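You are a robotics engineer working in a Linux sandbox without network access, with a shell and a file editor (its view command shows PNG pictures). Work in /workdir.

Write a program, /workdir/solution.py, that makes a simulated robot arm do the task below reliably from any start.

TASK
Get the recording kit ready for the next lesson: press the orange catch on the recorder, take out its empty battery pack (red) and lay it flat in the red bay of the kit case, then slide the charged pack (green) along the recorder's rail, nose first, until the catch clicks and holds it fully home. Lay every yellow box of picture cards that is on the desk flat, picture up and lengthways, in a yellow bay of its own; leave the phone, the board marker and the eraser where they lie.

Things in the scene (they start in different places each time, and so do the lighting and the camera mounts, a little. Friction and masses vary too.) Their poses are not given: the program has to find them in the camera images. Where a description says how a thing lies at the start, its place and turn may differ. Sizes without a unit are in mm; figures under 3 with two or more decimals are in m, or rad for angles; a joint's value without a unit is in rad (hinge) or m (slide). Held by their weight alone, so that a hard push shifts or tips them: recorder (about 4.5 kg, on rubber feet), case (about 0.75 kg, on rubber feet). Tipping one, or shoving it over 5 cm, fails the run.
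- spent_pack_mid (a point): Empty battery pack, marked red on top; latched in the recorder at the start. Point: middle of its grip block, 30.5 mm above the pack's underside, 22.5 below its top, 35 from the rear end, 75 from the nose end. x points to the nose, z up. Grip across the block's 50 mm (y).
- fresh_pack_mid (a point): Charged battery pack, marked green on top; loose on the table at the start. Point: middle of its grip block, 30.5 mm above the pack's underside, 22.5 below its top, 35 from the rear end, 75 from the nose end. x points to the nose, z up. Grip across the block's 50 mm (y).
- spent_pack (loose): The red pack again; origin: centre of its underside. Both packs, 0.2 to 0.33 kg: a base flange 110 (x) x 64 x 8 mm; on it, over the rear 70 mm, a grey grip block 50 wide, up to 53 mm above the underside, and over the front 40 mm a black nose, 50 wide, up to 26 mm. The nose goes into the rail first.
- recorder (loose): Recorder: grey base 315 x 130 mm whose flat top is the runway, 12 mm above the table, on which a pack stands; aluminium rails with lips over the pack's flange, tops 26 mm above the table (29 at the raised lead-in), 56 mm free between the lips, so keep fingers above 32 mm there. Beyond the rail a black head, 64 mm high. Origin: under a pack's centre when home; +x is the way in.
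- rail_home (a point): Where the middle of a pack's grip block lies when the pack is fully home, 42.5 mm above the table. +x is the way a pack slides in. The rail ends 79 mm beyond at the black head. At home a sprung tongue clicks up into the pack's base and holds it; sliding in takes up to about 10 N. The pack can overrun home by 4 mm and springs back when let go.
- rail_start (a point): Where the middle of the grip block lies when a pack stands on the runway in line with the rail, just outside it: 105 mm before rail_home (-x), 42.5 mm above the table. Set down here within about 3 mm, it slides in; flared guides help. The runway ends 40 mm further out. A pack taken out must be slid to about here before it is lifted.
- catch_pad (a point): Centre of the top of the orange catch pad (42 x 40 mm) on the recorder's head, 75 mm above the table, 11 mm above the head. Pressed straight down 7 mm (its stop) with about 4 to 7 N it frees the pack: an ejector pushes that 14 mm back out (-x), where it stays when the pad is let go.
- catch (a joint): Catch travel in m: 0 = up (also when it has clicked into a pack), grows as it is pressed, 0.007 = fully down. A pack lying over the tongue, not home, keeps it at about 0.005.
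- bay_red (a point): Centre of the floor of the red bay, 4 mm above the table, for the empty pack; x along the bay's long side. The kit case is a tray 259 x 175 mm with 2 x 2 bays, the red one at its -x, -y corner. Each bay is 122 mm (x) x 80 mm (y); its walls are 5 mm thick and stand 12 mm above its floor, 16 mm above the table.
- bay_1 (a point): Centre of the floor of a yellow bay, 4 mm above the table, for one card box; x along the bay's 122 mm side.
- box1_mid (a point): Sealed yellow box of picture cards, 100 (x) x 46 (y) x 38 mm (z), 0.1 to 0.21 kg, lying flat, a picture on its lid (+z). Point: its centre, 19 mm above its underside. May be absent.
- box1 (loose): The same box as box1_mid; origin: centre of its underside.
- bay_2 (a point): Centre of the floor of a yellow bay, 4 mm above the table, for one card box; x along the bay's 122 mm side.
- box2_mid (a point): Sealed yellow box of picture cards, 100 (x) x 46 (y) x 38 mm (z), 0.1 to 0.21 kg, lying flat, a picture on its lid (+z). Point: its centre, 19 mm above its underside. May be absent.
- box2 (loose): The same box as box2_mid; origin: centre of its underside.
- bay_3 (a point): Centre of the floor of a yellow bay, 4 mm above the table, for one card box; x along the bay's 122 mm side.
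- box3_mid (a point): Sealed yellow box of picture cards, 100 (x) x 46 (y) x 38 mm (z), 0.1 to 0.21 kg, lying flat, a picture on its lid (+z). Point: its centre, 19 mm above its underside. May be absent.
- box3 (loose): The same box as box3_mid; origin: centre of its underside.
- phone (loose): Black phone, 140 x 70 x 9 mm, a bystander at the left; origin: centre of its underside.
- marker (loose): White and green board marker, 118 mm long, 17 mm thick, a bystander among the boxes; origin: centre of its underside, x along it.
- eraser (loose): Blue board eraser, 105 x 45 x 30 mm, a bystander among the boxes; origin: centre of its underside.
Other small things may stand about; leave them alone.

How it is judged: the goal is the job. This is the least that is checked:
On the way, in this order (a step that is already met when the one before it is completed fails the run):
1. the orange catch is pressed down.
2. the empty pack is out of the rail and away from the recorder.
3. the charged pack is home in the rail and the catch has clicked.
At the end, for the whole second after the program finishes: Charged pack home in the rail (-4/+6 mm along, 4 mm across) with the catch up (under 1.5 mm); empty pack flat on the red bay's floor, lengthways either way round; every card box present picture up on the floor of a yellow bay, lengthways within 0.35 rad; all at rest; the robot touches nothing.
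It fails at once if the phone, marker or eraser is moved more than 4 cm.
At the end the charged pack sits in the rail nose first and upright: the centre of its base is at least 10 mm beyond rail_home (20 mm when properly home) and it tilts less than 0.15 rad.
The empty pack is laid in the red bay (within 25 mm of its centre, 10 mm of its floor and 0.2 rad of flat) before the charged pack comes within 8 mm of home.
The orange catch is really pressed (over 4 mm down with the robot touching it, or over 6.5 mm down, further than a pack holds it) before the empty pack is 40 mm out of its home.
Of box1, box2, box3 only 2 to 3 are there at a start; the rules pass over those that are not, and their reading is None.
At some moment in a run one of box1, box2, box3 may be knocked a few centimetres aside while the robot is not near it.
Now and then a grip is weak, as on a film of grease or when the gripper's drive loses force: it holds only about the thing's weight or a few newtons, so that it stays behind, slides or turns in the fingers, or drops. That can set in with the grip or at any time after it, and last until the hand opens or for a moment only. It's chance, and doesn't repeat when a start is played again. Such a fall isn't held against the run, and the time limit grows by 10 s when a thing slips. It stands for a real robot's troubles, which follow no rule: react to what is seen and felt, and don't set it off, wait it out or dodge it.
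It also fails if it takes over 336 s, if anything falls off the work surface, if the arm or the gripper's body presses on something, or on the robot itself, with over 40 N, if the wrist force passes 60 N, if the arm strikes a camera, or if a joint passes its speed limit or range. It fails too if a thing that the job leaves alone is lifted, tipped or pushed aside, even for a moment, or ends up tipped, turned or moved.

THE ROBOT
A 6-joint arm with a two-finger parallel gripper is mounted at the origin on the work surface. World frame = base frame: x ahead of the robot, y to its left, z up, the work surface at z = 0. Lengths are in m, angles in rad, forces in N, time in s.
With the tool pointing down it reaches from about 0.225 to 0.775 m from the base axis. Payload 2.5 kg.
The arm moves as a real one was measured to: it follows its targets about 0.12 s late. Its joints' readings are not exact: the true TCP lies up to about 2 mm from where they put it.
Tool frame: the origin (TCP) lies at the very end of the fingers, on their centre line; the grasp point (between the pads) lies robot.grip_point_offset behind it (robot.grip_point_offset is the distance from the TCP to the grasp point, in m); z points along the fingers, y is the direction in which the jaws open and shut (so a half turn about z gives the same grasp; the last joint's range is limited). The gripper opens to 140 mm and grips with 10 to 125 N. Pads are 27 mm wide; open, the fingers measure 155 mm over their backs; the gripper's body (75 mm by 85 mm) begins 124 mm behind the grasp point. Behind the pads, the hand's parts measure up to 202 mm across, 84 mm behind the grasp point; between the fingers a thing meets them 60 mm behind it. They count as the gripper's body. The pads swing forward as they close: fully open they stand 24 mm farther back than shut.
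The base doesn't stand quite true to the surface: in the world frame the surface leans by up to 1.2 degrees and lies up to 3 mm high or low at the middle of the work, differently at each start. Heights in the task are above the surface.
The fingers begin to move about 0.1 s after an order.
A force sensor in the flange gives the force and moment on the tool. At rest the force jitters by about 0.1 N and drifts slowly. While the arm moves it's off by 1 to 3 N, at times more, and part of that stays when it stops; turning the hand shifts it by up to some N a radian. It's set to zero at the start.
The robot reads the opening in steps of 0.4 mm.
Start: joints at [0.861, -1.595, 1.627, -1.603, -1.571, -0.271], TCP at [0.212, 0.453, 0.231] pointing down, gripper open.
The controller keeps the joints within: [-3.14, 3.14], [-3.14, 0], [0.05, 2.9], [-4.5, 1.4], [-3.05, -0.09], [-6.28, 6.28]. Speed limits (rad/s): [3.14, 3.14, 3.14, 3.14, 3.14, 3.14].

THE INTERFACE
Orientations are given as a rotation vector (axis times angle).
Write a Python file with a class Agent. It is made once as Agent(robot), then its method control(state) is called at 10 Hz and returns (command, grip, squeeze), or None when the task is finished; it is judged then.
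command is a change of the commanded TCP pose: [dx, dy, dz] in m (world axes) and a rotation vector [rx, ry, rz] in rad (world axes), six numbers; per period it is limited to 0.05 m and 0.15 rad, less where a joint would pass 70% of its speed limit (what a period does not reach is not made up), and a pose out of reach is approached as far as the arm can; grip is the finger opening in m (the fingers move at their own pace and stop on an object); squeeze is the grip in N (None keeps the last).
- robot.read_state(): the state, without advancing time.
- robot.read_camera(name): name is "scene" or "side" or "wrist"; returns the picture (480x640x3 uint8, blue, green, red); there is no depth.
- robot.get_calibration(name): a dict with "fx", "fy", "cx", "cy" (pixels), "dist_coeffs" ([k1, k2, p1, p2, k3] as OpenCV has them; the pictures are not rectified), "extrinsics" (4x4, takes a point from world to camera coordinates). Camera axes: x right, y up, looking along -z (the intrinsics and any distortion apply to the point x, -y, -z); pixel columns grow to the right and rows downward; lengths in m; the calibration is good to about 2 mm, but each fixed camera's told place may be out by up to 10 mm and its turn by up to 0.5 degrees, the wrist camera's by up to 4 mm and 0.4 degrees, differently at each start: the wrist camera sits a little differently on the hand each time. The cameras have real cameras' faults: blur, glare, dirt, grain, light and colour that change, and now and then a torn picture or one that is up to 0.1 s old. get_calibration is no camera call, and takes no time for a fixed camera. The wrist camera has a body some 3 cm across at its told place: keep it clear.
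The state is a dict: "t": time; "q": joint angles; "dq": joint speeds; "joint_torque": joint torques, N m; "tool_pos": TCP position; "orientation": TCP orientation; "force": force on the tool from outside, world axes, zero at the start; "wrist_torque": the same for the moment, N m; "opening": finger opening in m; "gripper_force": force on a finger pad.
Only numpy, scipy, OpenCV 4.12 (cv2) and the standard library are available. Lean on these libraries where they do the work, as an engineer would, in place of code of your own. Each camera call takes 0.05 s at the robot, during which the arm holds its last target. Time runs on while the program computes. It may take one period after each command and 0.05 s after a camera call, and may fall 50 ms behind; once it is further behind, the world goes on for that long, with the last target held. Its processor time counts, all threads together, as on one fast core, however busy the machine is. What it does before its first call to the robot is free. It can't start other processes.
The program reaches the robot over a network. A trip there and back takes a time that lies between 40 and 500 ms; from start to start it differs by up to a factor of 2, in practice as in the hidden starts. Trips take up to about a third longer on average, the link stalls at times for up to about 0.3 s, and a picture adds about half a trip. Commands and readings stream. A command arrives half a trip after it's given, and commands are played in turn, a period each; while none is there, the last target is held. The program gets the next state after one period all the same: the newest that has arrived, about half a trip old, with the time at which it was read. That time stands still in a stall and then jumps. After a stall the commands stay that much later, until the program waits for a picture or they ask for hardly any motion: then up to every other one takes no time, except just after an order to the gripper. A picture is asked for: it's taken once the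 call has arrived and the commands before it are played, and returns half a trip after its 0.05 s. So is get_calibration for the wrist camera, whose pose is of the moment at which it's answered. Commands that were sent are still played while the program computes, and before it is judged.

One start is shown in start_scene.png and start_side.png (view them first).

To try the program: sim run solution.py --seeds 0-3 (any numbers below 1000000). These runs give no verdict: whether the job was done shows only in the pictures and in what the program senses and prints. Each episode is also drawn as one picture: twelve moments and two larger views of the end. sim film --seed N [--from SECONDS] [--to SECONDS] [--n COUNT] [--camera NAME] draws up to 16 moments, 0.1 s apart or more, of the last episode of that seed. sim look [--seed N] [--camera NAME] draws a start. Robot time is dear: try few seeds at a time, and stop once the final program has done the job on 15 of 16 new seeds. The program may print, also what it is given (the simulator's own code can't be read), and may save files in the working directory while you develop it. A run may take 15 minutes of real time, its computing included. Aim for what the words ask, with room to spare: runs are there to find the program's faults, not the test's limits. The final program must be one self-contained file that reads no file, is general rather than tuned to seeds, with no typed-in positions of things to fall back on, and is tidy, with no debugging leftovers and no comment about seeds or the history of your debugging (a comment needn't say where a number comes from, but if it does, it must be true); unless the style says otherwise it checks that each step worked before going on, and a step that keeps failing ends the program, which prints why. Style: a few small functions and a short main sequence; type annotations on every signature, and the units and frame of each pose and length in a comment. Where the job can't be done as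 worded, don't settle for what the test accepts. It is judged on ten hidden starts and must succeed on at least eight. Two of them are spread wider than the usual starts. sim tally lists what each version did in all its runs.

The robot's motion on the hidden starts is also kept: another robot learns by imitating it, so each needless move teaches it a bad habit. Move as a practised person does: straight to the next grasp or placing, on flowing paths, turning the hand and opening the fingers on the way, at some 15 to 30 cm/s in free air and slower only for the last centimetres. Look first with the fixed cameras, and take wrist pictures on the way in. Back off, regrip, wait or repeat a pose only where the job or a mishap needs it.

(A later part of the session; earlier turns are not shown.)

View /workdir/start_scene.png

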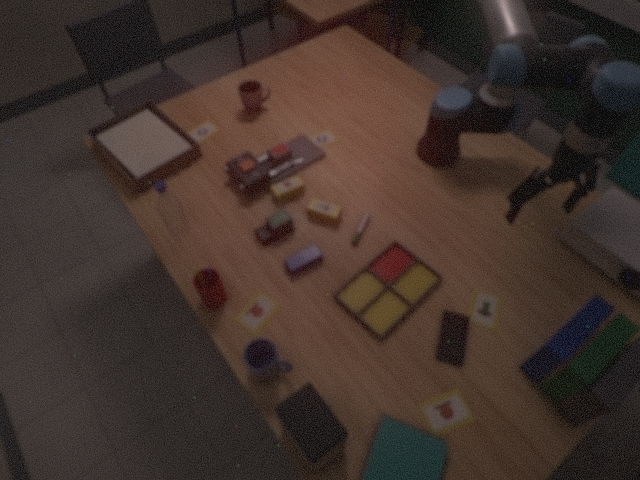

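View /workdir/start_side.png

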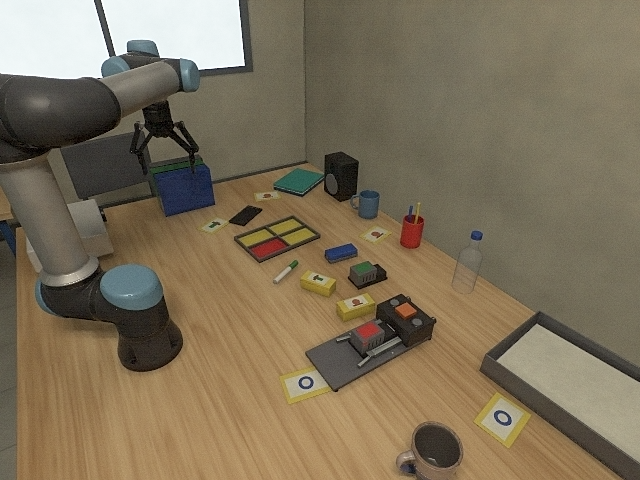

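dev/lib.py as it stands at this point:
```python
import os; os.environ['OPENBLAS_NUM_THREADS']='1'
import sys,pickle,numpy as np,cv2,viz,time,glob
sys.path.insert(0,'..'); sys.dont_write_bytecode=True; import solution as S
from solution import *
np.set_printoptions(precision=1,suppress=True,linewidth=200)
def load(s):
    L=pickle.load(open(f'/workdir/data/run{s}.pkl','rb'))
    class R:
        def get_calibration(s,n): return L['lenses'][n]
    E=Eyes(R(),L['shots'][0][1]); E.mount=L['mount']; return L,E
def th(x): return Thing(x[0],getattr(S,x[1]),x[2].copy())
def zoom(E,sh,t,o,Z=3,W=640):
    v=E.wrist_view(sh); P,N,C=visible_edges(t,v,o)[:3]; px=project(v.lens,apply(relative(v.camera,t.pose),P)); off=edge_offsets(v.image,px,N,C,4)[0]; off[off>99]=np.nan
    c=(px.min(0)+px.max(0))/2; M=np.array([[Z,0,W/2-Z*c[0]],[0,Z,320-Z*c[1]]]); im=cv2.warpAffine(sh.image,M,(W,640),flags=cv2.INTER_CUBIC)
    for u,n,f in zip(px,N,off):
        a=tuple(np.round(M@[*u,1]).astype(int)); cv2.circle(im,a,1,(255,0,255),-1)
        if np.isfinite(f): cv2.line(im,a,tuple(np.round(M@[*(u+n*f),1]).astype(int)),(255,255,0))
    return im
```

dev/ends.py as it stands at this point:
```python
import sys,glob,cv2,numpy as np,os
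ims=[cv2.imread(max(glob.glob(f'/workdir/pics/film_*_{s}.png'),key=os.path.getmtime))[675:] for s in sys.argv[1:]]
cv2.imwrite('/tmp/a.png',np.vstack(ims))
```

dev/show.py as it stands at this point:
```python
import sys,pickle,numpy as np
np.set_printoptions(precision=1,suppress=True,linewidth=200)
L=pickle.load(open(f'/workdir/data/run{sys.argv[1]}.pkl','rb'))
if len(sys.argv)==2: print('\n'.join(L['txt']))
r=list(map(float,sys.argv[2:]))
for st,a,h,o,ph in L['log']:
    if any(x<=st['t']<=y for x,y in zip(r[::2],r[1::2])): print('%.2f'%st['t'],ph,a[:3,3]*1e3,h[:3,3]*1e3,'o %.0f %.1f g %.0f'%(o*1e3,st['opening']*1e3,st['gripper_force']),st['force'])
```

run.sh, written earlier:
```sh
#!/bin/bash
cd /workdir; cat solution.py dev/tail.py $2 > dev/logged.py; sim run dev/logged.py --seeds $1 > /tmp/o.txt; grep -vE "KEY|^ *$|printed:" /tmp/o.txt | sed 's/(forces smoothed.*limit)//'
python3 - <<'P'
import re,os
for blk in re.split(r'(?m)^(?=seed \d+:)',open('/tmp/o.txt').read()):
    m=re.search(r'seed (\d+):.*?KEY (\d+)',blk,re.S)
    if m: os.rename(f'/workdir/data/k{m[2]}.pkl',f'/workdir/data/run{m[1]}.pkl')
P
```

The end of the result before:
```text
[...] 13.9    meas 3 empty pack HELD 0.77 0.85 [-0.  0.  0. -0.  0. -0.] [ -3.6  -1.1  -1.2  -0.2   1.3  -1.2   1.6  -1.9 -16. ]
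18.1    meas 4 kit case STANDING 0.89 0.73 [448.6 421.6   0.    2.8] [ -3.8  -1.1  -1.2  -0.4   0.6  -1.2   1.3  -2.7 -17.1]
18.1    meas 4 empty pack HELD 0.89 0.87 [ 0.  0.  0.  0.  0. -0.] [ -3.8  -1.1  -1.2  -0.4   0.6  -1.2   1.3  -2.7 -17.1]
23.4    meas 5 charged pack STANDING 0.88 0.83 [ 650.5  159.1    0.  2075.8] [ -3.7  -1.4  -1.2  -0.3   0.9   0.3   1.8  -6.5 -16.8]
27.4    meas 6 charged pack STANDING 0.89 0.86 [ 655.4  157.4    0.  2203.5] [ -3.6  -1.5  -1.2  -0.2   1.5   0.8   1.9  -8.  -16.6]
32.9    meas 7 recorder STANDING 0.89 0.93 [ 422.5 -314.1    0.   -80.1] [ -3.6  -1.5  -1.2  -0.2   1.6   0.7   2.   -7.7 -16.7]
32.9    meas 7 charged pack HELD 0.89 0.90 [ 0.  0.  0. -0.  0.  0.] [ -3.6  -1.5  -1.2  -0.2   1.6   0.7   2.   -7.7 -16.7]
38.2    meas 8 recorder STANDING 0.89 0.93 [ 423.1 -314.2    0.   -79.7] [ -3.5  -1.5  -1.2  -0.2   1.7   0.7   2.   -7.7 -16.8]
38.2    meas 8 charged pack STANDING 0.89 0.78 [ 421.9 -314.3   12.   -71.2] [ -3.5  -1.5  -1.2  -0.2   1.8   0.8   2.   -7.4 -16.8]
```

```bash
cd /workdir/dev; cat > ev.py <<'E'
from lib import *
for s in sys.argv[1:]:
    T=pickle.load(open(f'../data/run{s}.pkl','rb'))['txt']
    print(s,{k:sum(k in t for t in T) for k in('grip empty','grip charged','grip card','locate empty','locate charged','locate card','hunt')})
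E
./run.sh 110-113; python3 ev.py 106 107 108 109 110 111 112 113; python3 ends.py 110 111 112 113
```

View /tmp/a.png

```text
seed 110: ran (62.48 s, 3.02 s of it while the program computed)
  peaks : {'wrist_N': 9.38, 'joint_speed': 0.38}
    END home [-0.6  0.   0. ] [-0.3  1.1 -1.2] [-0.7  1.1 -6.5] [-0.1  0.3  1.9]
    43.2 !FAIL lay
    43.2 !FAIL stow_box
seed 111: ran (53.69 s, 1.76 s of it while the program computed)
  peaks : {'wrist_N': 10.29, 'joint_speed': 0.48}
    END home [ 0.4  0.  -0. ] [0.  0.3 2.6] [   1.     1.4 3129.3] [   2.1    0.9 3137.1] [ 1.8  0.1 -0.6]
seed 112: ran (58.68 s, 3.12 s of it while the program computed)
  peaks : {'wrist_N': 7.11, 'joint_speed': 0.27}
    END home [-1. -0.  0.] [   -0.3     1.4 -3134.5] [-0.9  0.2 -0.3] [-0.1  1.  -4.8] [-0.  -0.2  7.9]
    15.5 !HELD 4 empty pack True [  2.3   0.    3.    0.  -37.9   0. ]
seed 113: ran (59.25 s, 1.68 s of it while the program computed)
  peaks : {'wrist_N': 14.41, 'joint_speed': 0.48}
    END home [ 1.7  0.  -0. ] [-0.8 -0.  -2. ] [-0.8  0.4  1.5] [ 0.5  0.2 -5.9] [ 0.8 -0.5 -2.9]
seed 110 drawn, picture: /workdir/pics/film_58_110.png
seed 111 drawn, picture: /workdir/pics/film_58_111.png
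seed 112 drawn, picture: /workdir/pics/film_58_112.png
seed 113 drawn, picture: /workdir/pics/film_58_113.png
4 run
106 {'grip empty': 1, 'grip charged': 2, 'grip card': 4, 'locate empty': 1, 'locate charged': 3, 'locate card': 4, 'hunt': 0}
107 {'grip empty': 1, 'grip charged': 2, 'grip card': 2, 'locate empty': 1, 'locate charged': 3, 'locate card': 2, 'hunt': 0}
108 {'grip empty': 1, 'grip charged': 1, 'grip card': 2, 'locate empty': 1, 'locate charged': 2, 'locate card': 2, 'hunt': 0}
109 {'grip empty': 1, 'grip charged': 2, 'grip card': 2, 'locate empty': 1, 'locate charged': 3, 'locate card': 2, 'hunt': 0}
110 {'grip empty': 1, 'grip charged': 2, 'grip card': 3, 'locate empty': 1, 'locate charged': 3, 'locate card': 3, 'hunt': 0}
111 {'grip empty': 1, 'grip charged': 1, 'grip card': 3, 'locate empty': 1, 'locate charged': 2, 'locate card': 3, 'hunt': 0}
112 {'grip empty': 1, 'grip charged': 1, 'grip card': 3, 'locate empty': 1, 'locate charged': 2, 'locate card': 3, 'hunt': 0}
113 {'grip empty': 1, 'grip charged': 1, 'grip card': 3, 'locate empty': 1, 'locate charged': 2, 'locate card': 3, 'hunt': 0}
```

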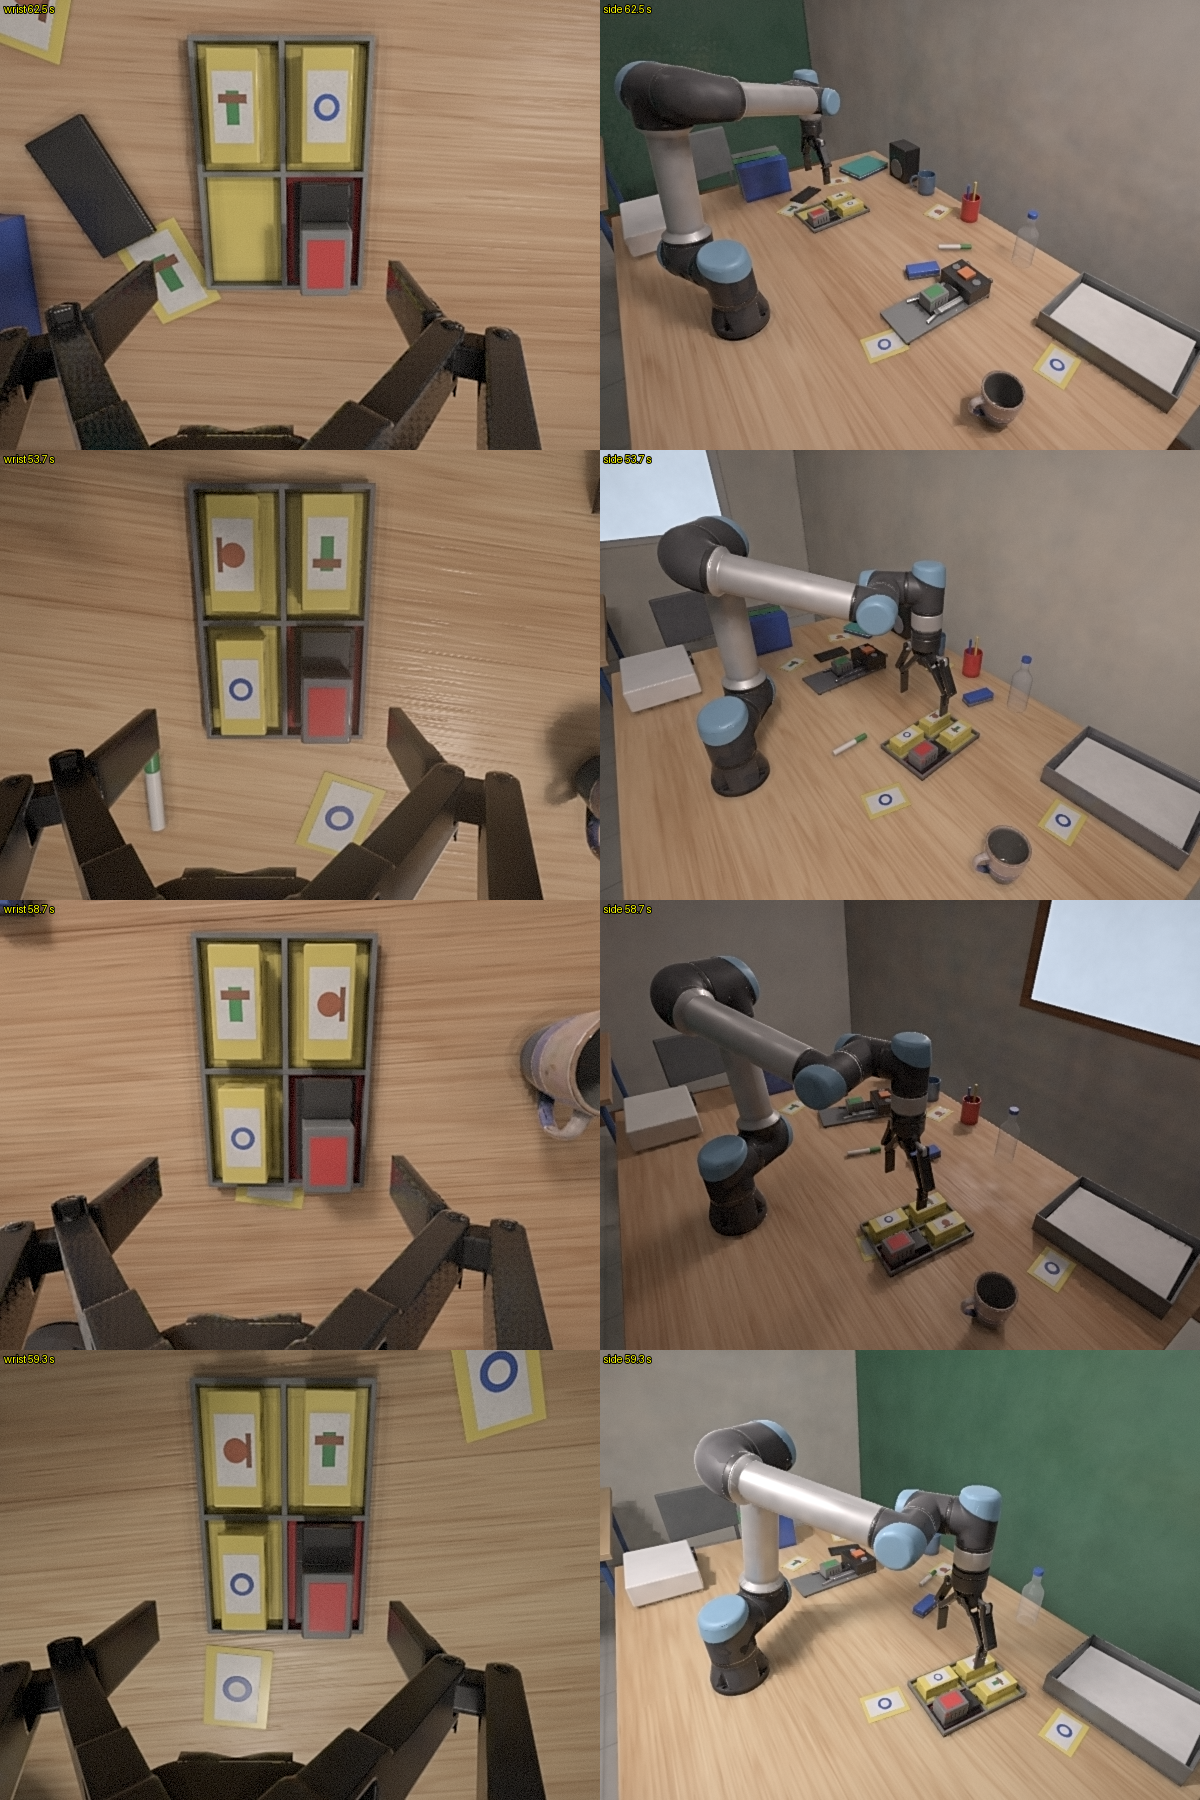

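```bash
cd /workdir/dev; python3 ev.py 4 5 6 7 8 9 10 100 101 102 103 104 105; python3 - <<'E'
from lib import *
for s in (102,106,107,109,110):
    L=pickle.load(open(f'../data/run{s}.pkl','rb'))['log']
    i=[x[4] for x in L].index('insert_fresh'); print(s)
    for x in L[i-2:i+13]: print('  ',round(x[0]['t'],2),x[4],round(x[1][2,3]*1e3,1),round(x[2][2,3]*1e3,1),round(x[0]['opening']*1e3,1),round(x[0]['gripper_force'],1),x[0]['force'])
E
```

```text
4 {'grip empty': 1, 'grip charged': 1, 'grip card': 2, 'locate empty': 1, 'locate charged': 2, 'locate card': 2, 'hunt': 0}
5 {'grip empty': 1, 'grip charged': 1, 'grip card': 2, 'locate empty': 1, 'locate charged': 2, 'locate card': 2, 'hunt': 0}
6 {'grip empty': 1, 'grip charged': 1, 'grip card': 3, 'locate empty': 1, 'locate charged': 2, 'locate card': 3, 'hunt': 0}
7 {'grip empty': 1, 'grip charged': 1, 'grip card': 3, 'locate empty': 1, 'locate charged': 2, 'locate card': 3, 'hunt': 0}
8 {'grip empty': 1, 'grip charged': 2, 'grip card': 2, 'locate empty': 1, 'locate charged': 3, 'locate card': 2, 'hunt': 1}
9 {'grip empty': 1, 'grip charged': 1, 'grip card': 2, 'locate empty': 1, 'locate charged': 2, 'locate card': 2, 'hunt': 0}
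10 {'grip empty': 2, 'grip charged': 1, 'grip card': 2, 'locate empty': 2, 'locate charged': 2, 'locate card': 2, 'hunt': 0}
100 {'grip empty': 1, 'grip charged': 1, 'grip card': 3, 'locate empty': 1, 'locate charged': 2, 'locate card': 3, 'hunt': 0}
101 {'grip empty': 1, 'grip charged': 1, 'grip card': 2, 'locate empty': 1, 'locate charged': 2, 'locate card': 4, 'hunt': 2}
102 {'grip empty': 1, 'grip charged': 2, 'grip card': 2, 'locate empty': 1, 'locate charged': 3, 'locate card': 2, 'hunt': 0}
103 {'grip empty': 1, 'grip charged': 1, 'grip card': 2, 'locate empty': 1, 'locate charged': 2, 'locate card': 2, 'hunt': 0}
104 {'grip empty': 1, 'grip charged': 1, 'grip card': 2, 'locate empty': 3, 'locate charged': 2, 'locate card': 2, 'hunt': 0}
105 {'grip empty': 1, 'grip charged': 1, 'grip card': 2, 'locate empty': 1, 'locate charged': 2, 'locate card': 2, 'hunt': 0}
102
   23.31 grip 26.0 26.5 64.2 0.0 [ 0.2 -0.1 -0.2]
   23.41 grip 26.0 26.1 63.0 0.0 [ 0.2 -0.5  0.2]
   23.48 insert_fresh 26.3 26.2 49.2 21.2 [ 3.2 -1.7  1.2]
   23.58 insert_fresh 30.0 26.2 49.2 21.5 [-0.1 -0.5  2.5]
   23.7 insert_fresh 40.9 26.2 49.2 21.8 [-0.1 -0.4  2.1]
   23.8 insert_fresh 57.5 26.1 49.6 9.7 [ 0.8 -0.4  0.5]
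   23.89 insert_fresh 75.5 26.1 49.6 9.3 [ 1.3 -0.4 -0.1]
   24.0 insert_fresh 93.5 26.8 49.6 9.2 [ 1.  -0.4 -1.3]
   24.1 insert_fresh 109.6 30.8 49.6 8.4 [ 0.1 -0.4 -2.2]
   24.19 insert_fresh 119.7 39.5 49.6 6.9 [-0.5  0.2 -1.9]
   24.31 locate 119.3 57.0 46.6 0.0 [ 0.3  1.2 -0.6]
   24.4 locate 114.2 73.0 46.6 0.0 [ 0.2  0.4 -0.8]
   24.48 locate 101.5 87.7 46.6 0.0 [ 0.6 -0.7 -0.4]
   24.61 locate 89.4 107.4 46.6 0.0 [ 0.1 -1.4  0.3]
   24.7 locate 85.2 116.3 46.6 0.0 [0.2 0.3 0.7]
106
   23.2 grip 26.0 26.6 64.2 0.0 [-1.5 -0.7 -0. ]
   23.3 grip 26.0 26.1 64.2 0.0 [-1.8 -0.7  0.4]
   23.4 insert_fresh 26.3 26.2 49.2 21.6 [-2.2 -0.5  4.3]
   23.49 insert_fresh 30.0 26.2 49.2 21.4 [-1.9 -0.6  2.9]
   23.57 insert_fresh 40.9 26.1 49.2 21.6 [-1.7 -1.   2.2]
   23.69 insert_fresh 57.5 26.1 49.6 7.4 [-1.3 -0.7  0.5]
   23.8 insert_fresh 75.5 26.5 49.6 6.9 [-0.8 -0.8 -0. ]
   23.89 insert_fresh 93.5 29.2 49.6 6.5 [-1.1 -1.4 -1. ]
   23.99 insert_fresh 109.6 37.5 49.6 5.5 [-1.1 -0.1 -0.9]
   24.07 insert_fresh 119.7 48.9 49.6 3.8 [-2.3 -0.8 -1. ]
   24.19 locate 119.3 68.6 46.6 0.0 [-1.7 -1.1 -0.6]
   24.29 locate 114.0 86.3 46.6 0.0 [-1.2 -0.6  0.7]
   24.4 locate 101.2 104.0 46.6 0.0 [-2.5 -0.9  1.6]
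   24.49 locate 89.3 114.6 46.6 0.0 [-1.8 -1.4  1.5]
   24.6 locate 85.2 118.3 64.5 0.0 [-1.9 -1.   1.4]
107
   21.7 grip 26.0 26.2 64.2 0.0 [1.3 3.3 0.4]
   21.8 grip 26.0 26.0 58.2 0.0 [ 1.6  3.5 -0. ]
   21.9 insert_fresh 26.3 26.2 49.2 21.8 [1.  3.3 2.2]
   21.99 insert_fresh 30.0 26.1 49.2 21.8 [1.2 3.2 2.3]
   22.1 insert_fresh 40.9 26.1 49.2 22.0 [0.9 3.4 2. ]
   22.2 insert_fresh 57.5 26.2 49.6 15.2 [ 1.8  3.5 -0.1]
   22.3 insert_fresh 75.5 27.5 49.6 13.9 [ 1.1  3.5 -1.8]
   22.4 insert_fresh 93.5 33.3 49.6 12.1 [ 1.9  3.1 -1.5]
   22.5 insert_fresh 109.6 45.1 49.6 9.2 [ 1.4  1.9 -1.2]
   22.6 locate 109.2 61.3 46.6 0.0 [ 1.9  3.5 -0.4]
   22.7 locate 104.2 78.9 46.6 0.0 [ 1.4  3.  -0.6]
   22.8 locate 94.2 96.2 46.6 0.0 [ 1.7  2.7 -0.7]
   22.89 locate 86.6 106.3 50.7 0.0 [1.3 3.1 1.4]
   23.0 locate 85.0 107.0 76.5 0.0 [1.5 3.6 0.5]
   23.08 locate 85.0 102.6 78.0 0.0 [1.4 2.8 1.2]
109
   24.74 grip 26.0 26.5 64.2 0.0 [ 0.6 -1.3  0.6]
   24.84 grip 26.0 26.1 64.2 0.0 [ 0.4 -1.6  0.7]
   24.92 insert_fresh 26.3 26.0 49.2 19.1 [ 0.  -0.2  9. ]
   25.05 insert_fresh 30.0 26.1 49.2 21.9 [ 0.5 -1.8  2.3]
   25.15 insert_fresh 40.9 26.1 49.2 21.9 [ 0.3 -1.5  2.3]
   25.25 insert_fresh 57.5 26.1 49.2 21.9 [ 0.1 -1.6  2.4]
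   25.35 insert_fresh 75.5 26.1 49.2 21.8 [ 0.9 -1.5  0.6]
   25.43 insert_fresh 93.5 26.4 49.2 21.5 [ 0.5 -1.7 -3.3]
   25.54 insert_fresh 109.6 30.3 49.2 21.5 [-0.1 -1.5 -3.7]
   25.65 insert_fresh 119.7 41.2 49.2 21.5 [ 0.2 -1.3 -3.6]
   25.73 insert_fresh 122.8 52.5 49.2 21.5 [-0.2 -1.8 -3. ]
   25.85 insert_fresh 123.0 74.2 48.9 19.9 [ 1.5 -0.9 -1.5]
   25.95 locate 122.8 92.0 46.6 0.0 [ 0.8 -1.7  0.4]
   26.04 locate 119.9 106.3 46.6 0.0 [0.4 0.2 0.5]
   26.15 locate 111.6 117.5 46.6 0.0 [ 0.5 -0.4  1.2]
110
   24.58 grip 26.0 26.5 64.2 0.0 [-4.9  0.7  0.8]
   24.71 grip 26.0 26.0 61.5 0.0 [-5.   0.8  0.6]
   24.8 insert_fresh 26.3 26.2 49.2 21.2 [-5.1  0.1  0.7]
   24.9 insert_fresh 30.0 26.2 49.2 21.5 [-5.6  0.2  2.7]
   25.0 insert_fresh 40.9 26.2 49.2 21.5 [-5.5  0.2  2.8]
   25.09 insert_fresh 57.5 26.2 49.2 21.5 [-5.7  0.2  2.8]
   25.2 insert_fresh 75.5 26.2 49.2 21.3 [-4.6  0.5  0.7]
   25.29 insert_fresh 93.5 26.7 49.2 21.1 [-4.8  0.6 -2.5]
   25.4 insert_fresh 109.6 31.2 49.2 21.1 [-5.5  0.8 -2.6]
   25.51 insert_fresh 119.7 42.6 49.2 21.1 [-4.9  1.  -3.2]
   25.61 insert_fresh 122.8 58.2 49.2 21.1 [-5.   1.2 -2.7]
   25.71 insert_fresh 123.0 75.8 49.2 21.1 [-6.1  0.8 -3.6]
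   25.81 insert_fresh 123.0 93.2 49.2 21.2 [-5.2  1.5 -1.9]
   25.91 insert_fresh 123.0 108.3 49.2 21.2 [-5.3  2.2 -1. ]
   26.01 insert_fresh 123.0 117.8 49.2 21.2 [-4.9  1.5 -1.3]
```

```bash
cd /workdir/dev; python3 show.py 110 | cut -c1-90 | sed -n 17,36p; python3 show.py 110 30.3 32.6 | tail -22; ./run.sh 114-117; python3 ev.py 114 115 116 117; python3 ends.py 114 115 116 117
```

View /tmp/a.png

```text
20.8 > locate charged pack
23.2    meas 5 charged pack STANDING 0.93 0.97 [ 547.1  109.2   -0.  -579.6] [-0.8  1.7 -1
23.2 > grip charged pack
24.8 > insert_fresh charged pack
27.3 > check_hold charged pack recorder
28.2    meas 6 recorder STANDING 0.93 0.73 [ 490.2 -270.4    0.     9. ] [-0.8  1.7 -1.2 -
28.2    meas 6 charged pack HELD 0.93 0.97 [-0.  0. -0. -0.  0. -0.] [-0.8  1.7 -1.2 -1.  
31.7 > release
32.0 > locate charged pack
33.6    meas 7 recorder STANDING 0.93 0.84 [ 489.7 -270.8    0.     8.6] [-0.7  1.6 -1.2 -
33.6    meas 7 charged pack STANDING 0.93 0.84 [ 473.9 -270.8   12.    10.5] [-0.7  1.6 -1
33.6 > grip charged pack
35.2 > insert_fresh charged pack
36.2 > release
36.5 > locate charged pack
38.1    meas 8 recorder STANDING 0.93 0.84 [ 489.6 -270.8    0.     9. ] [-0.7  1.6 -1.2 -
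38.1    meas 8 charged pack STANDING 0.93 0.81 [ 489.  -270.3   12.    32.7] [-0.8  1.6 -1
38.1 > locate card box
40.4    meas 9 card box STANDING 0.88 0.87 [437.3 -31.2   0.  808.5] [-0.8  1.6 -1.2 -1.  
40.4    meas 9 eraser STANDING 0.70 0.60 [ 536.8 -138.9    0.  2744.5] [-0.8  1.6 -1.2 -1.
30.43 insert_fresh [ 426.6 -271.    38.5] [ 379.3 -271.6   38.7] o 46 49.2 g 20 [-4.9 -0.6  2.2]
30.52 insert_fresh [ 438.6 -270.9   38.5] [ 383.8 -271.5   38.7] o 46 49.2 g 20 [-5.1 -0.1  1.8]
30.63 insert_fresh [ 450.1 -270.8   38.5] [ 392.9 -271.5   38.6] o 46 49.2 g 20 [-4.9 -0.   2.5]
30.73 insert_fresh [ 459.1 -270.7   38.5] [ 403.3 -271.4   38.7] o 46 49.2 g 20 [-5.2 -0.2  2. ]
30.83 insert_fresh [ 464.9 -270.7   38.5] [ 414.9 -271.3   38.7] o 46 49.2 g 20 [-5.  -0.7  2.2]
30.93 insert_fresh [ 469.  -270.6   38.5] [ 426.9 -271.2   38.7] o 46 49.2 g 20 [-4.6 -0.1  1.6]
31.03 insert_fresh [ 473.  -270.6   38.5] [ 438.7 -271.1   38.7] o 46 49.2 g 20 [-4.9 -0.4  1.5]
31.13 insert_fresh [ 477.  -270.5   38.5] [ 449.6 -271.    38.6] o 46 49.2 g 20 [-4.8 -1.   1.9]
31.23 insert_fresh [ 480.4 -270.5   38.5] [ 458.1 -270.8   38.5] o 46 49.2 g 20 [-5.7 -1.2 -0.5]
31.33 insert_fresh [ 482.2 -270.5   38.5] [ 464.1 -270.7   38.5] o 46 49.2 g 20 [-6.5 -0.4  1.1]
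31.42 insert_fresh [ 482.7 -270.5   38.8] [ 467.4 -270.7   38.3] o 46 49.2 g 20 [-4.8  0.   5.9]
31.54 insert_fresh [ 482.7 -270.5   38.8] [ 473.4 -270.7   38.7] o 46 49.2 g 20 [-4.7 -0.5  3. ]
31.63 insert_fresh [ 482.7 -270.5   38.8] [ 476.8 -270.7   38.6] o 46 49.2 g 20 [-9.1 -0.7  3.3]
31.72 release [ 482.7 -270.5   38.8] [ 479.  -270.7   38.5] o 64 49.2 g 20 [-9.7 -1.   4. ]
31.80 release [ 482.7 -270.5   38.8] [ 480.8 -270.7   38.5] o 64 49.2 g 20 [-9.  -0.9  3.8]
31.93 release [ 482.7 -270.5   38.8] [ 481.9 -270.7   38.6] o 64 49.2 g 20 [-8.8 -1.1  1.4]
32.03 locate [ 482.7 -270.5   39.1] [ 482.  -270.6   38.6] o 64 49.2 g 20 [-9.1 -1.4  1.1]
32.13 locate [ 482.7 -270.5   42.8] [ 482.1 -270.6   38.6] o 64 51.5 g 0 [-3.1 -0.6 -0.2]
32.22 locate [ 482.7 -270.5   53.7] [ 482.7 -270.5   38.8] o 64 63.8 g 0 [-4.3 -0.5 -0. ]
32.33 locate [ 482.6 -270.5   70.2] [ 482.7 -270.5   38.8] o 64 64.2 g 0 [-4.  -0.4  0.1]
32.43 locate [ 482.  -270.5   85.7] [ 482.7 -270.5   38.9] o 64 64.2 g 0 [-4.1 -0.5  0.1]
32.52 locate [ 481.  -270.5   94.6] [ 482.6 -270.4   39.8] o 64 64.2 g 0 [-3.9 -0.2 -0.2]
seed 114: ran (51.82 s, 2.77 s of it while the program computed)
  peaks : {'wrist_N': 13.32, 'joint_speed': 0.39}
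    END home [-1.  0.  0.] [-0.3  2.4 -4.8] [   -0.6     1.7 -3140.9] [0.6 0.9 3.9]
seed 115: ran (51.28 s, 1.57 s of it while the program computed)
  peaks : {'wrist_N': 12.26, 'joint_speed': 0.56}
    END home [-1.7  0.  -0. ] [    1.      0.8 -3139.8] [-2.1  1.3 -1.4] [1.  0.5 8.4]
seed 116: ran (67.58 s, 1.97 s of it while the program computed)
  peaks : {'wrist_N': 14.23, 'joint_speed': 0.52}
    END home [-1.3  0.  -0. ] [-0.1  0.9  6.7] [-0.6  0.8 -3.6] [    1.5     0.1 -3136.1] [ 0.6 -0.1  4.5]
    38.7 !FAIL lay
    38.7 !FAIL stow_box
    57.0 !FAIL lay
    57.0 !FAIL stow_box
seed 117: ran (49.77 s, 1.43 s of it while the program computed)
  peaks : {'wrist_N': 12.24, 'joint_speed': 0.55}
    END home [-1.  0.  0.] [  -0.3   -0.1 3141.5] [ 4.2 17.   1.4] [ 1.5 -0.1  4.2]
seed 114 drawn, picture: /workdir/pics/film_62_114.png
seed 115 drawn, picture: /workdir/pics/film_62_115.png
seed 116 drawn, picture: /workdir/pics/film_62_116.png
seed 117 drawn, picture: /workdir/pics/film_62_117.png
4 run
114 {'grip empty': 1, 'grip charged': 1, 'grip card': 2, 'locate empty': 1, 'locate charged': 2, 'locate card': 2, 'hunt': 0}
115 {'grip empty': 1, 'grip charged': 1, 'grip card': 2, 'locate empty': 1, 'locate charged': 2, 'locate card': 2, 'hunt': 0}
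116 {'grip empty': 1, 'grip charged': 1, 'grip card': 5, 'locate empty': 1, 'locate charged': 2, 'locate card': 5, 'hunt': 0}
117 {'grip empty': 1, 'grip charged': 1, 'grip card': 2, 'locate empty': 1, 'locate charged': 2, 'locate card': 2, 'hunt': 0}
```

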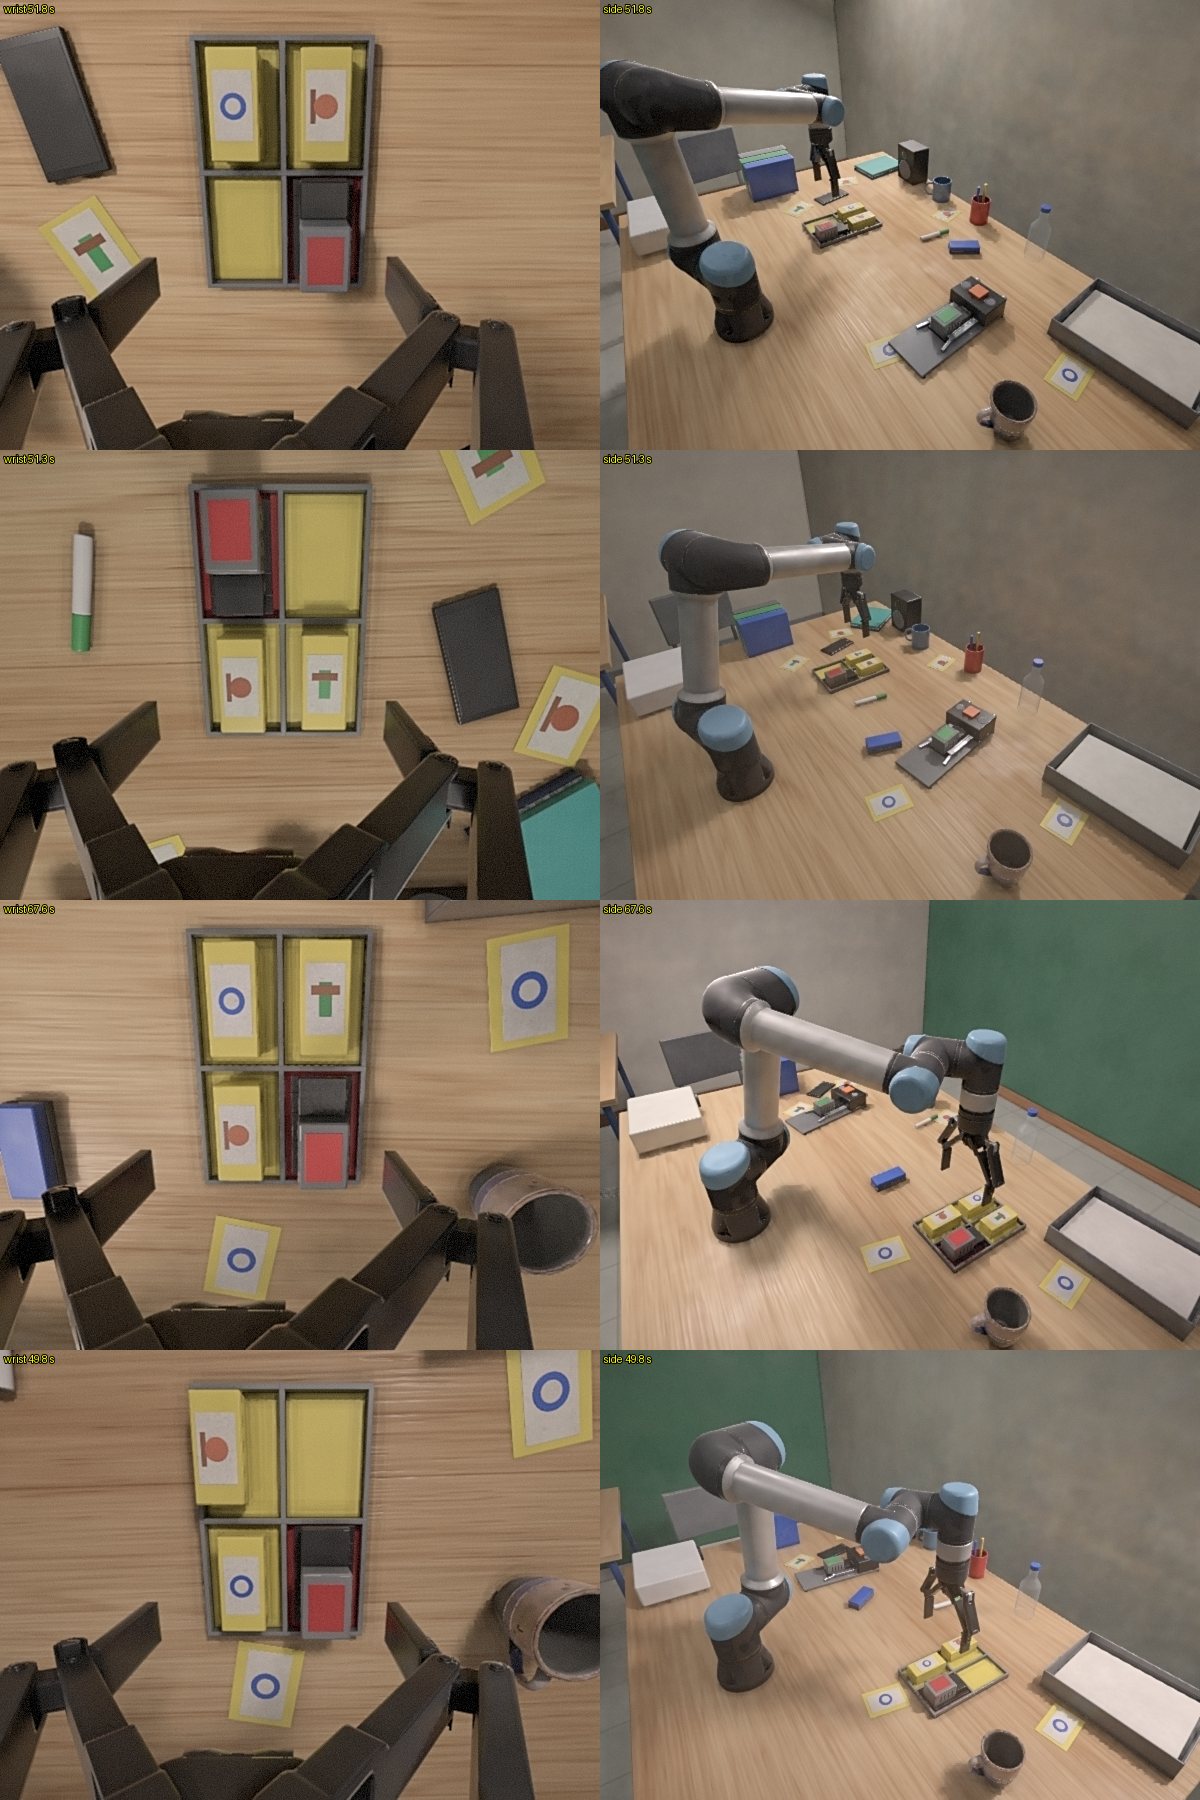

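```bash
cd /workdir; md5sum solution.py; sim run solution.py --seeds 118-121; python3 dev/ends.py 118 119 120 121; sim tally | tail -25; grep -nEi "seed|debug|open\(|print" solution.py; wc -l solution.py; python3 - <<'E'
import ast,re
s=open('/workdir/solution.py').read(); t=ast.parse(s)
for f in ast.walk(t):
    if isinstance(f,ast.FunctionDef):
        if f.returns is None or any(a.annotation is None and a.arg!='self' for a in f.args.args): print('untyped',f.name)
        if len(re.findall(r'\b'+f.name+r'\b',s))<2: print('unused',f.name)
for n in set(re.findall(r'\b[A-Z][A-Z_]{2,}\b',s)):
    if len(re.findall(r'\b'+n+r'\b',s))<2: print('once',n)
E
```

View /tmp/a.png

```text
0382bf522253cc7e480edb57f46b36cc  solution.py
seed 118: ran (53.55 s, 1.72 s of it while the program computed)
  peaks (forces smoothed over 0.04 s; joint_speed as a share of its limit): {'wrist_N': 12.35, 'joint_speed': 0.52}
seed 119: ran (51.4 s, 2.98 s of it while the program computed)
  peaks (forces smoothed over 0.04 s; joint_speed as a share of its limit): {'wrist_N': 25.45, 'joint_speed': 0.46}
seed 120: ran (69.01 s, 6.29 s of it while the program computed)
  peaks (forces smoothed over 0.04 s; joint_speed as a share of its limit): {'wrist_N': 11.74, 'joint_speed': 0.49}
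  printed:
    Stopped: the empty pack is not seen in its bay.
seed 121: ran (66.35 s, 2.16 s of it while the program computed)
  peaks (forces smoothed over 0.04 s; joint_speed as a share of its limit): {'wrist_N': 14.22, 'joint_speed': 0.44}
seed 118 drawn, picture: /workdir/pics/film_66_118.png
seed 119 drawn, picture: /workdir/pics/film_66_119.png
seed 120 drawn, picture: /workdir/pics/film_66_120.png
seed 121 drawn, picture: /workdir/pics/film_66_121.png
4 run
versions 1-6: 27 runs
version 7, dev/logged.py: 1 runs, on seeds 4; peak wrist force 11 N, highest fall 1 mm, largest shift of a thing to be left alone 0 mm
version 8, dev/logged.py: 6 runs, on seeds 5-10; peak wrist force 38 N, highest fall 1 mm, largest shift of a thing to be left alone 0 mm
version 9, dev/logged.py: 3 runs, on seeds 11-13; peak wrist force 64 N, highest fall 70 mm, largest shift of a thing to be left alone 16 mm
version 10, dev/logged.py: 1 runs, on seeds 7; peak wrist force 10 N, highest fall 0 mm, largest shift of a thing to be left alone 0 mm
version 11, dev/logged.py: 2 runs, on seeds 14-15; peak wrist force 60 N, highest fall 59 mm, largest shift of a thing to be left alone 3 mm
version 12, dev/logged.py: 2 runs, on seeds 0-1; peak wrist force 15 N, highest fall 61 mm, largest shift of a thing to be left alone 39 mm
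version 13, dev/logged.py: 2 runs, on seeds 100-101; peak wrist force 40 N, highest fall 1 mm, largest shift of a thing to be left alone 0 mm
version 14, dev/logged.py: 1 runs, on seeds 101; peak wrist force 43 N, highest fall 0 mm, largest shift of a thing to be left alone 0 mm
version 15, dev/logged.py: 1 runs, on seeds 101; peak wrist force 32 N, highest fall 1 mm, largest shift of a thing to be left alone 0 mm
version 16, dev/logged.py: 4 runs, on seeds 102-105; peak wrist force 14 N, highest fall 1 mm, largest shift of a thing to be left alone 0 mm
version 17, dev/logged.py: 12 runs, on seeds 106-117; peak wrist force 35 N, highest fall 14 mm, largest shift of a thing to be left alone 0 mm
version 18, solution.py as it stands: 4 runs, on seeds 118-121; peak wrist force 25 N, highest fall 2 mm, largest shift of a thing to be left alone 0 mm
1151:            print(f"Stopped: {reason}.")
1152 solution.py
```

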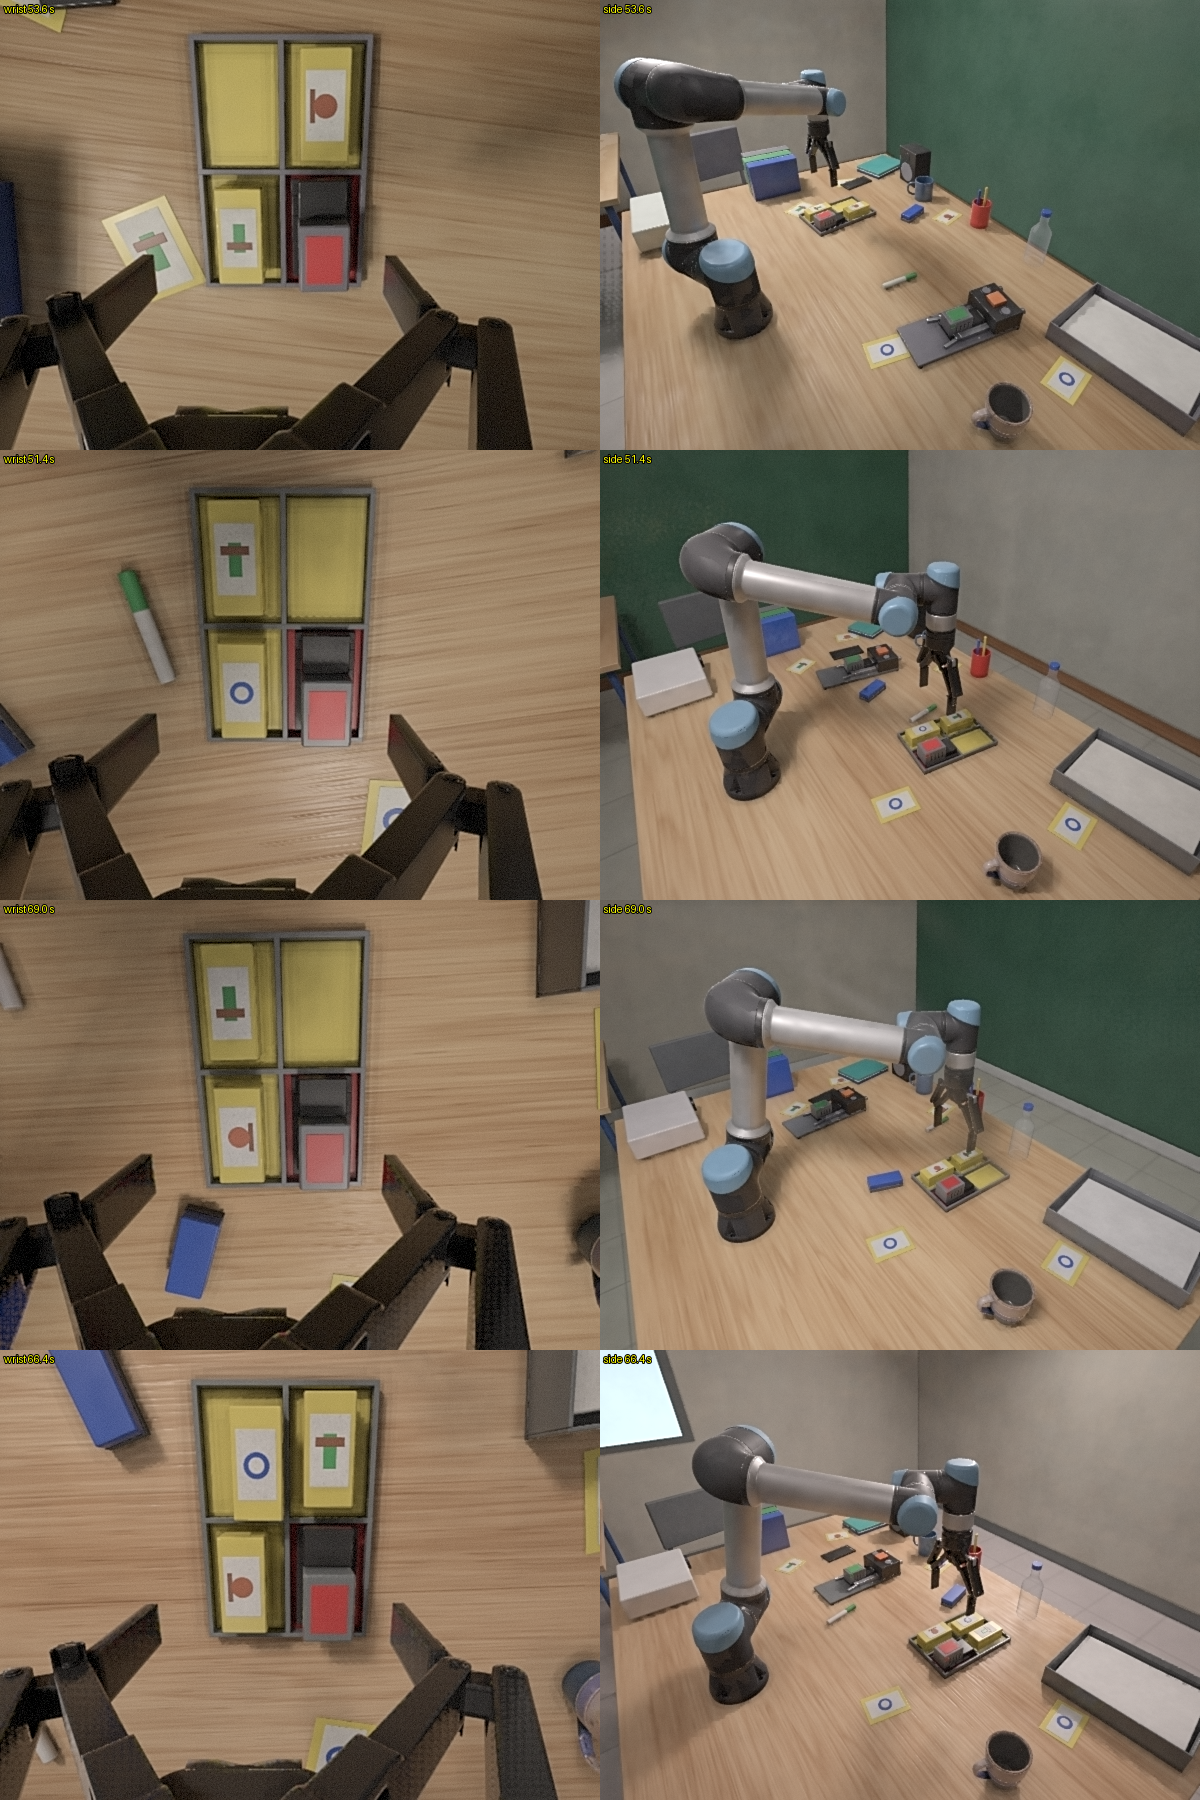

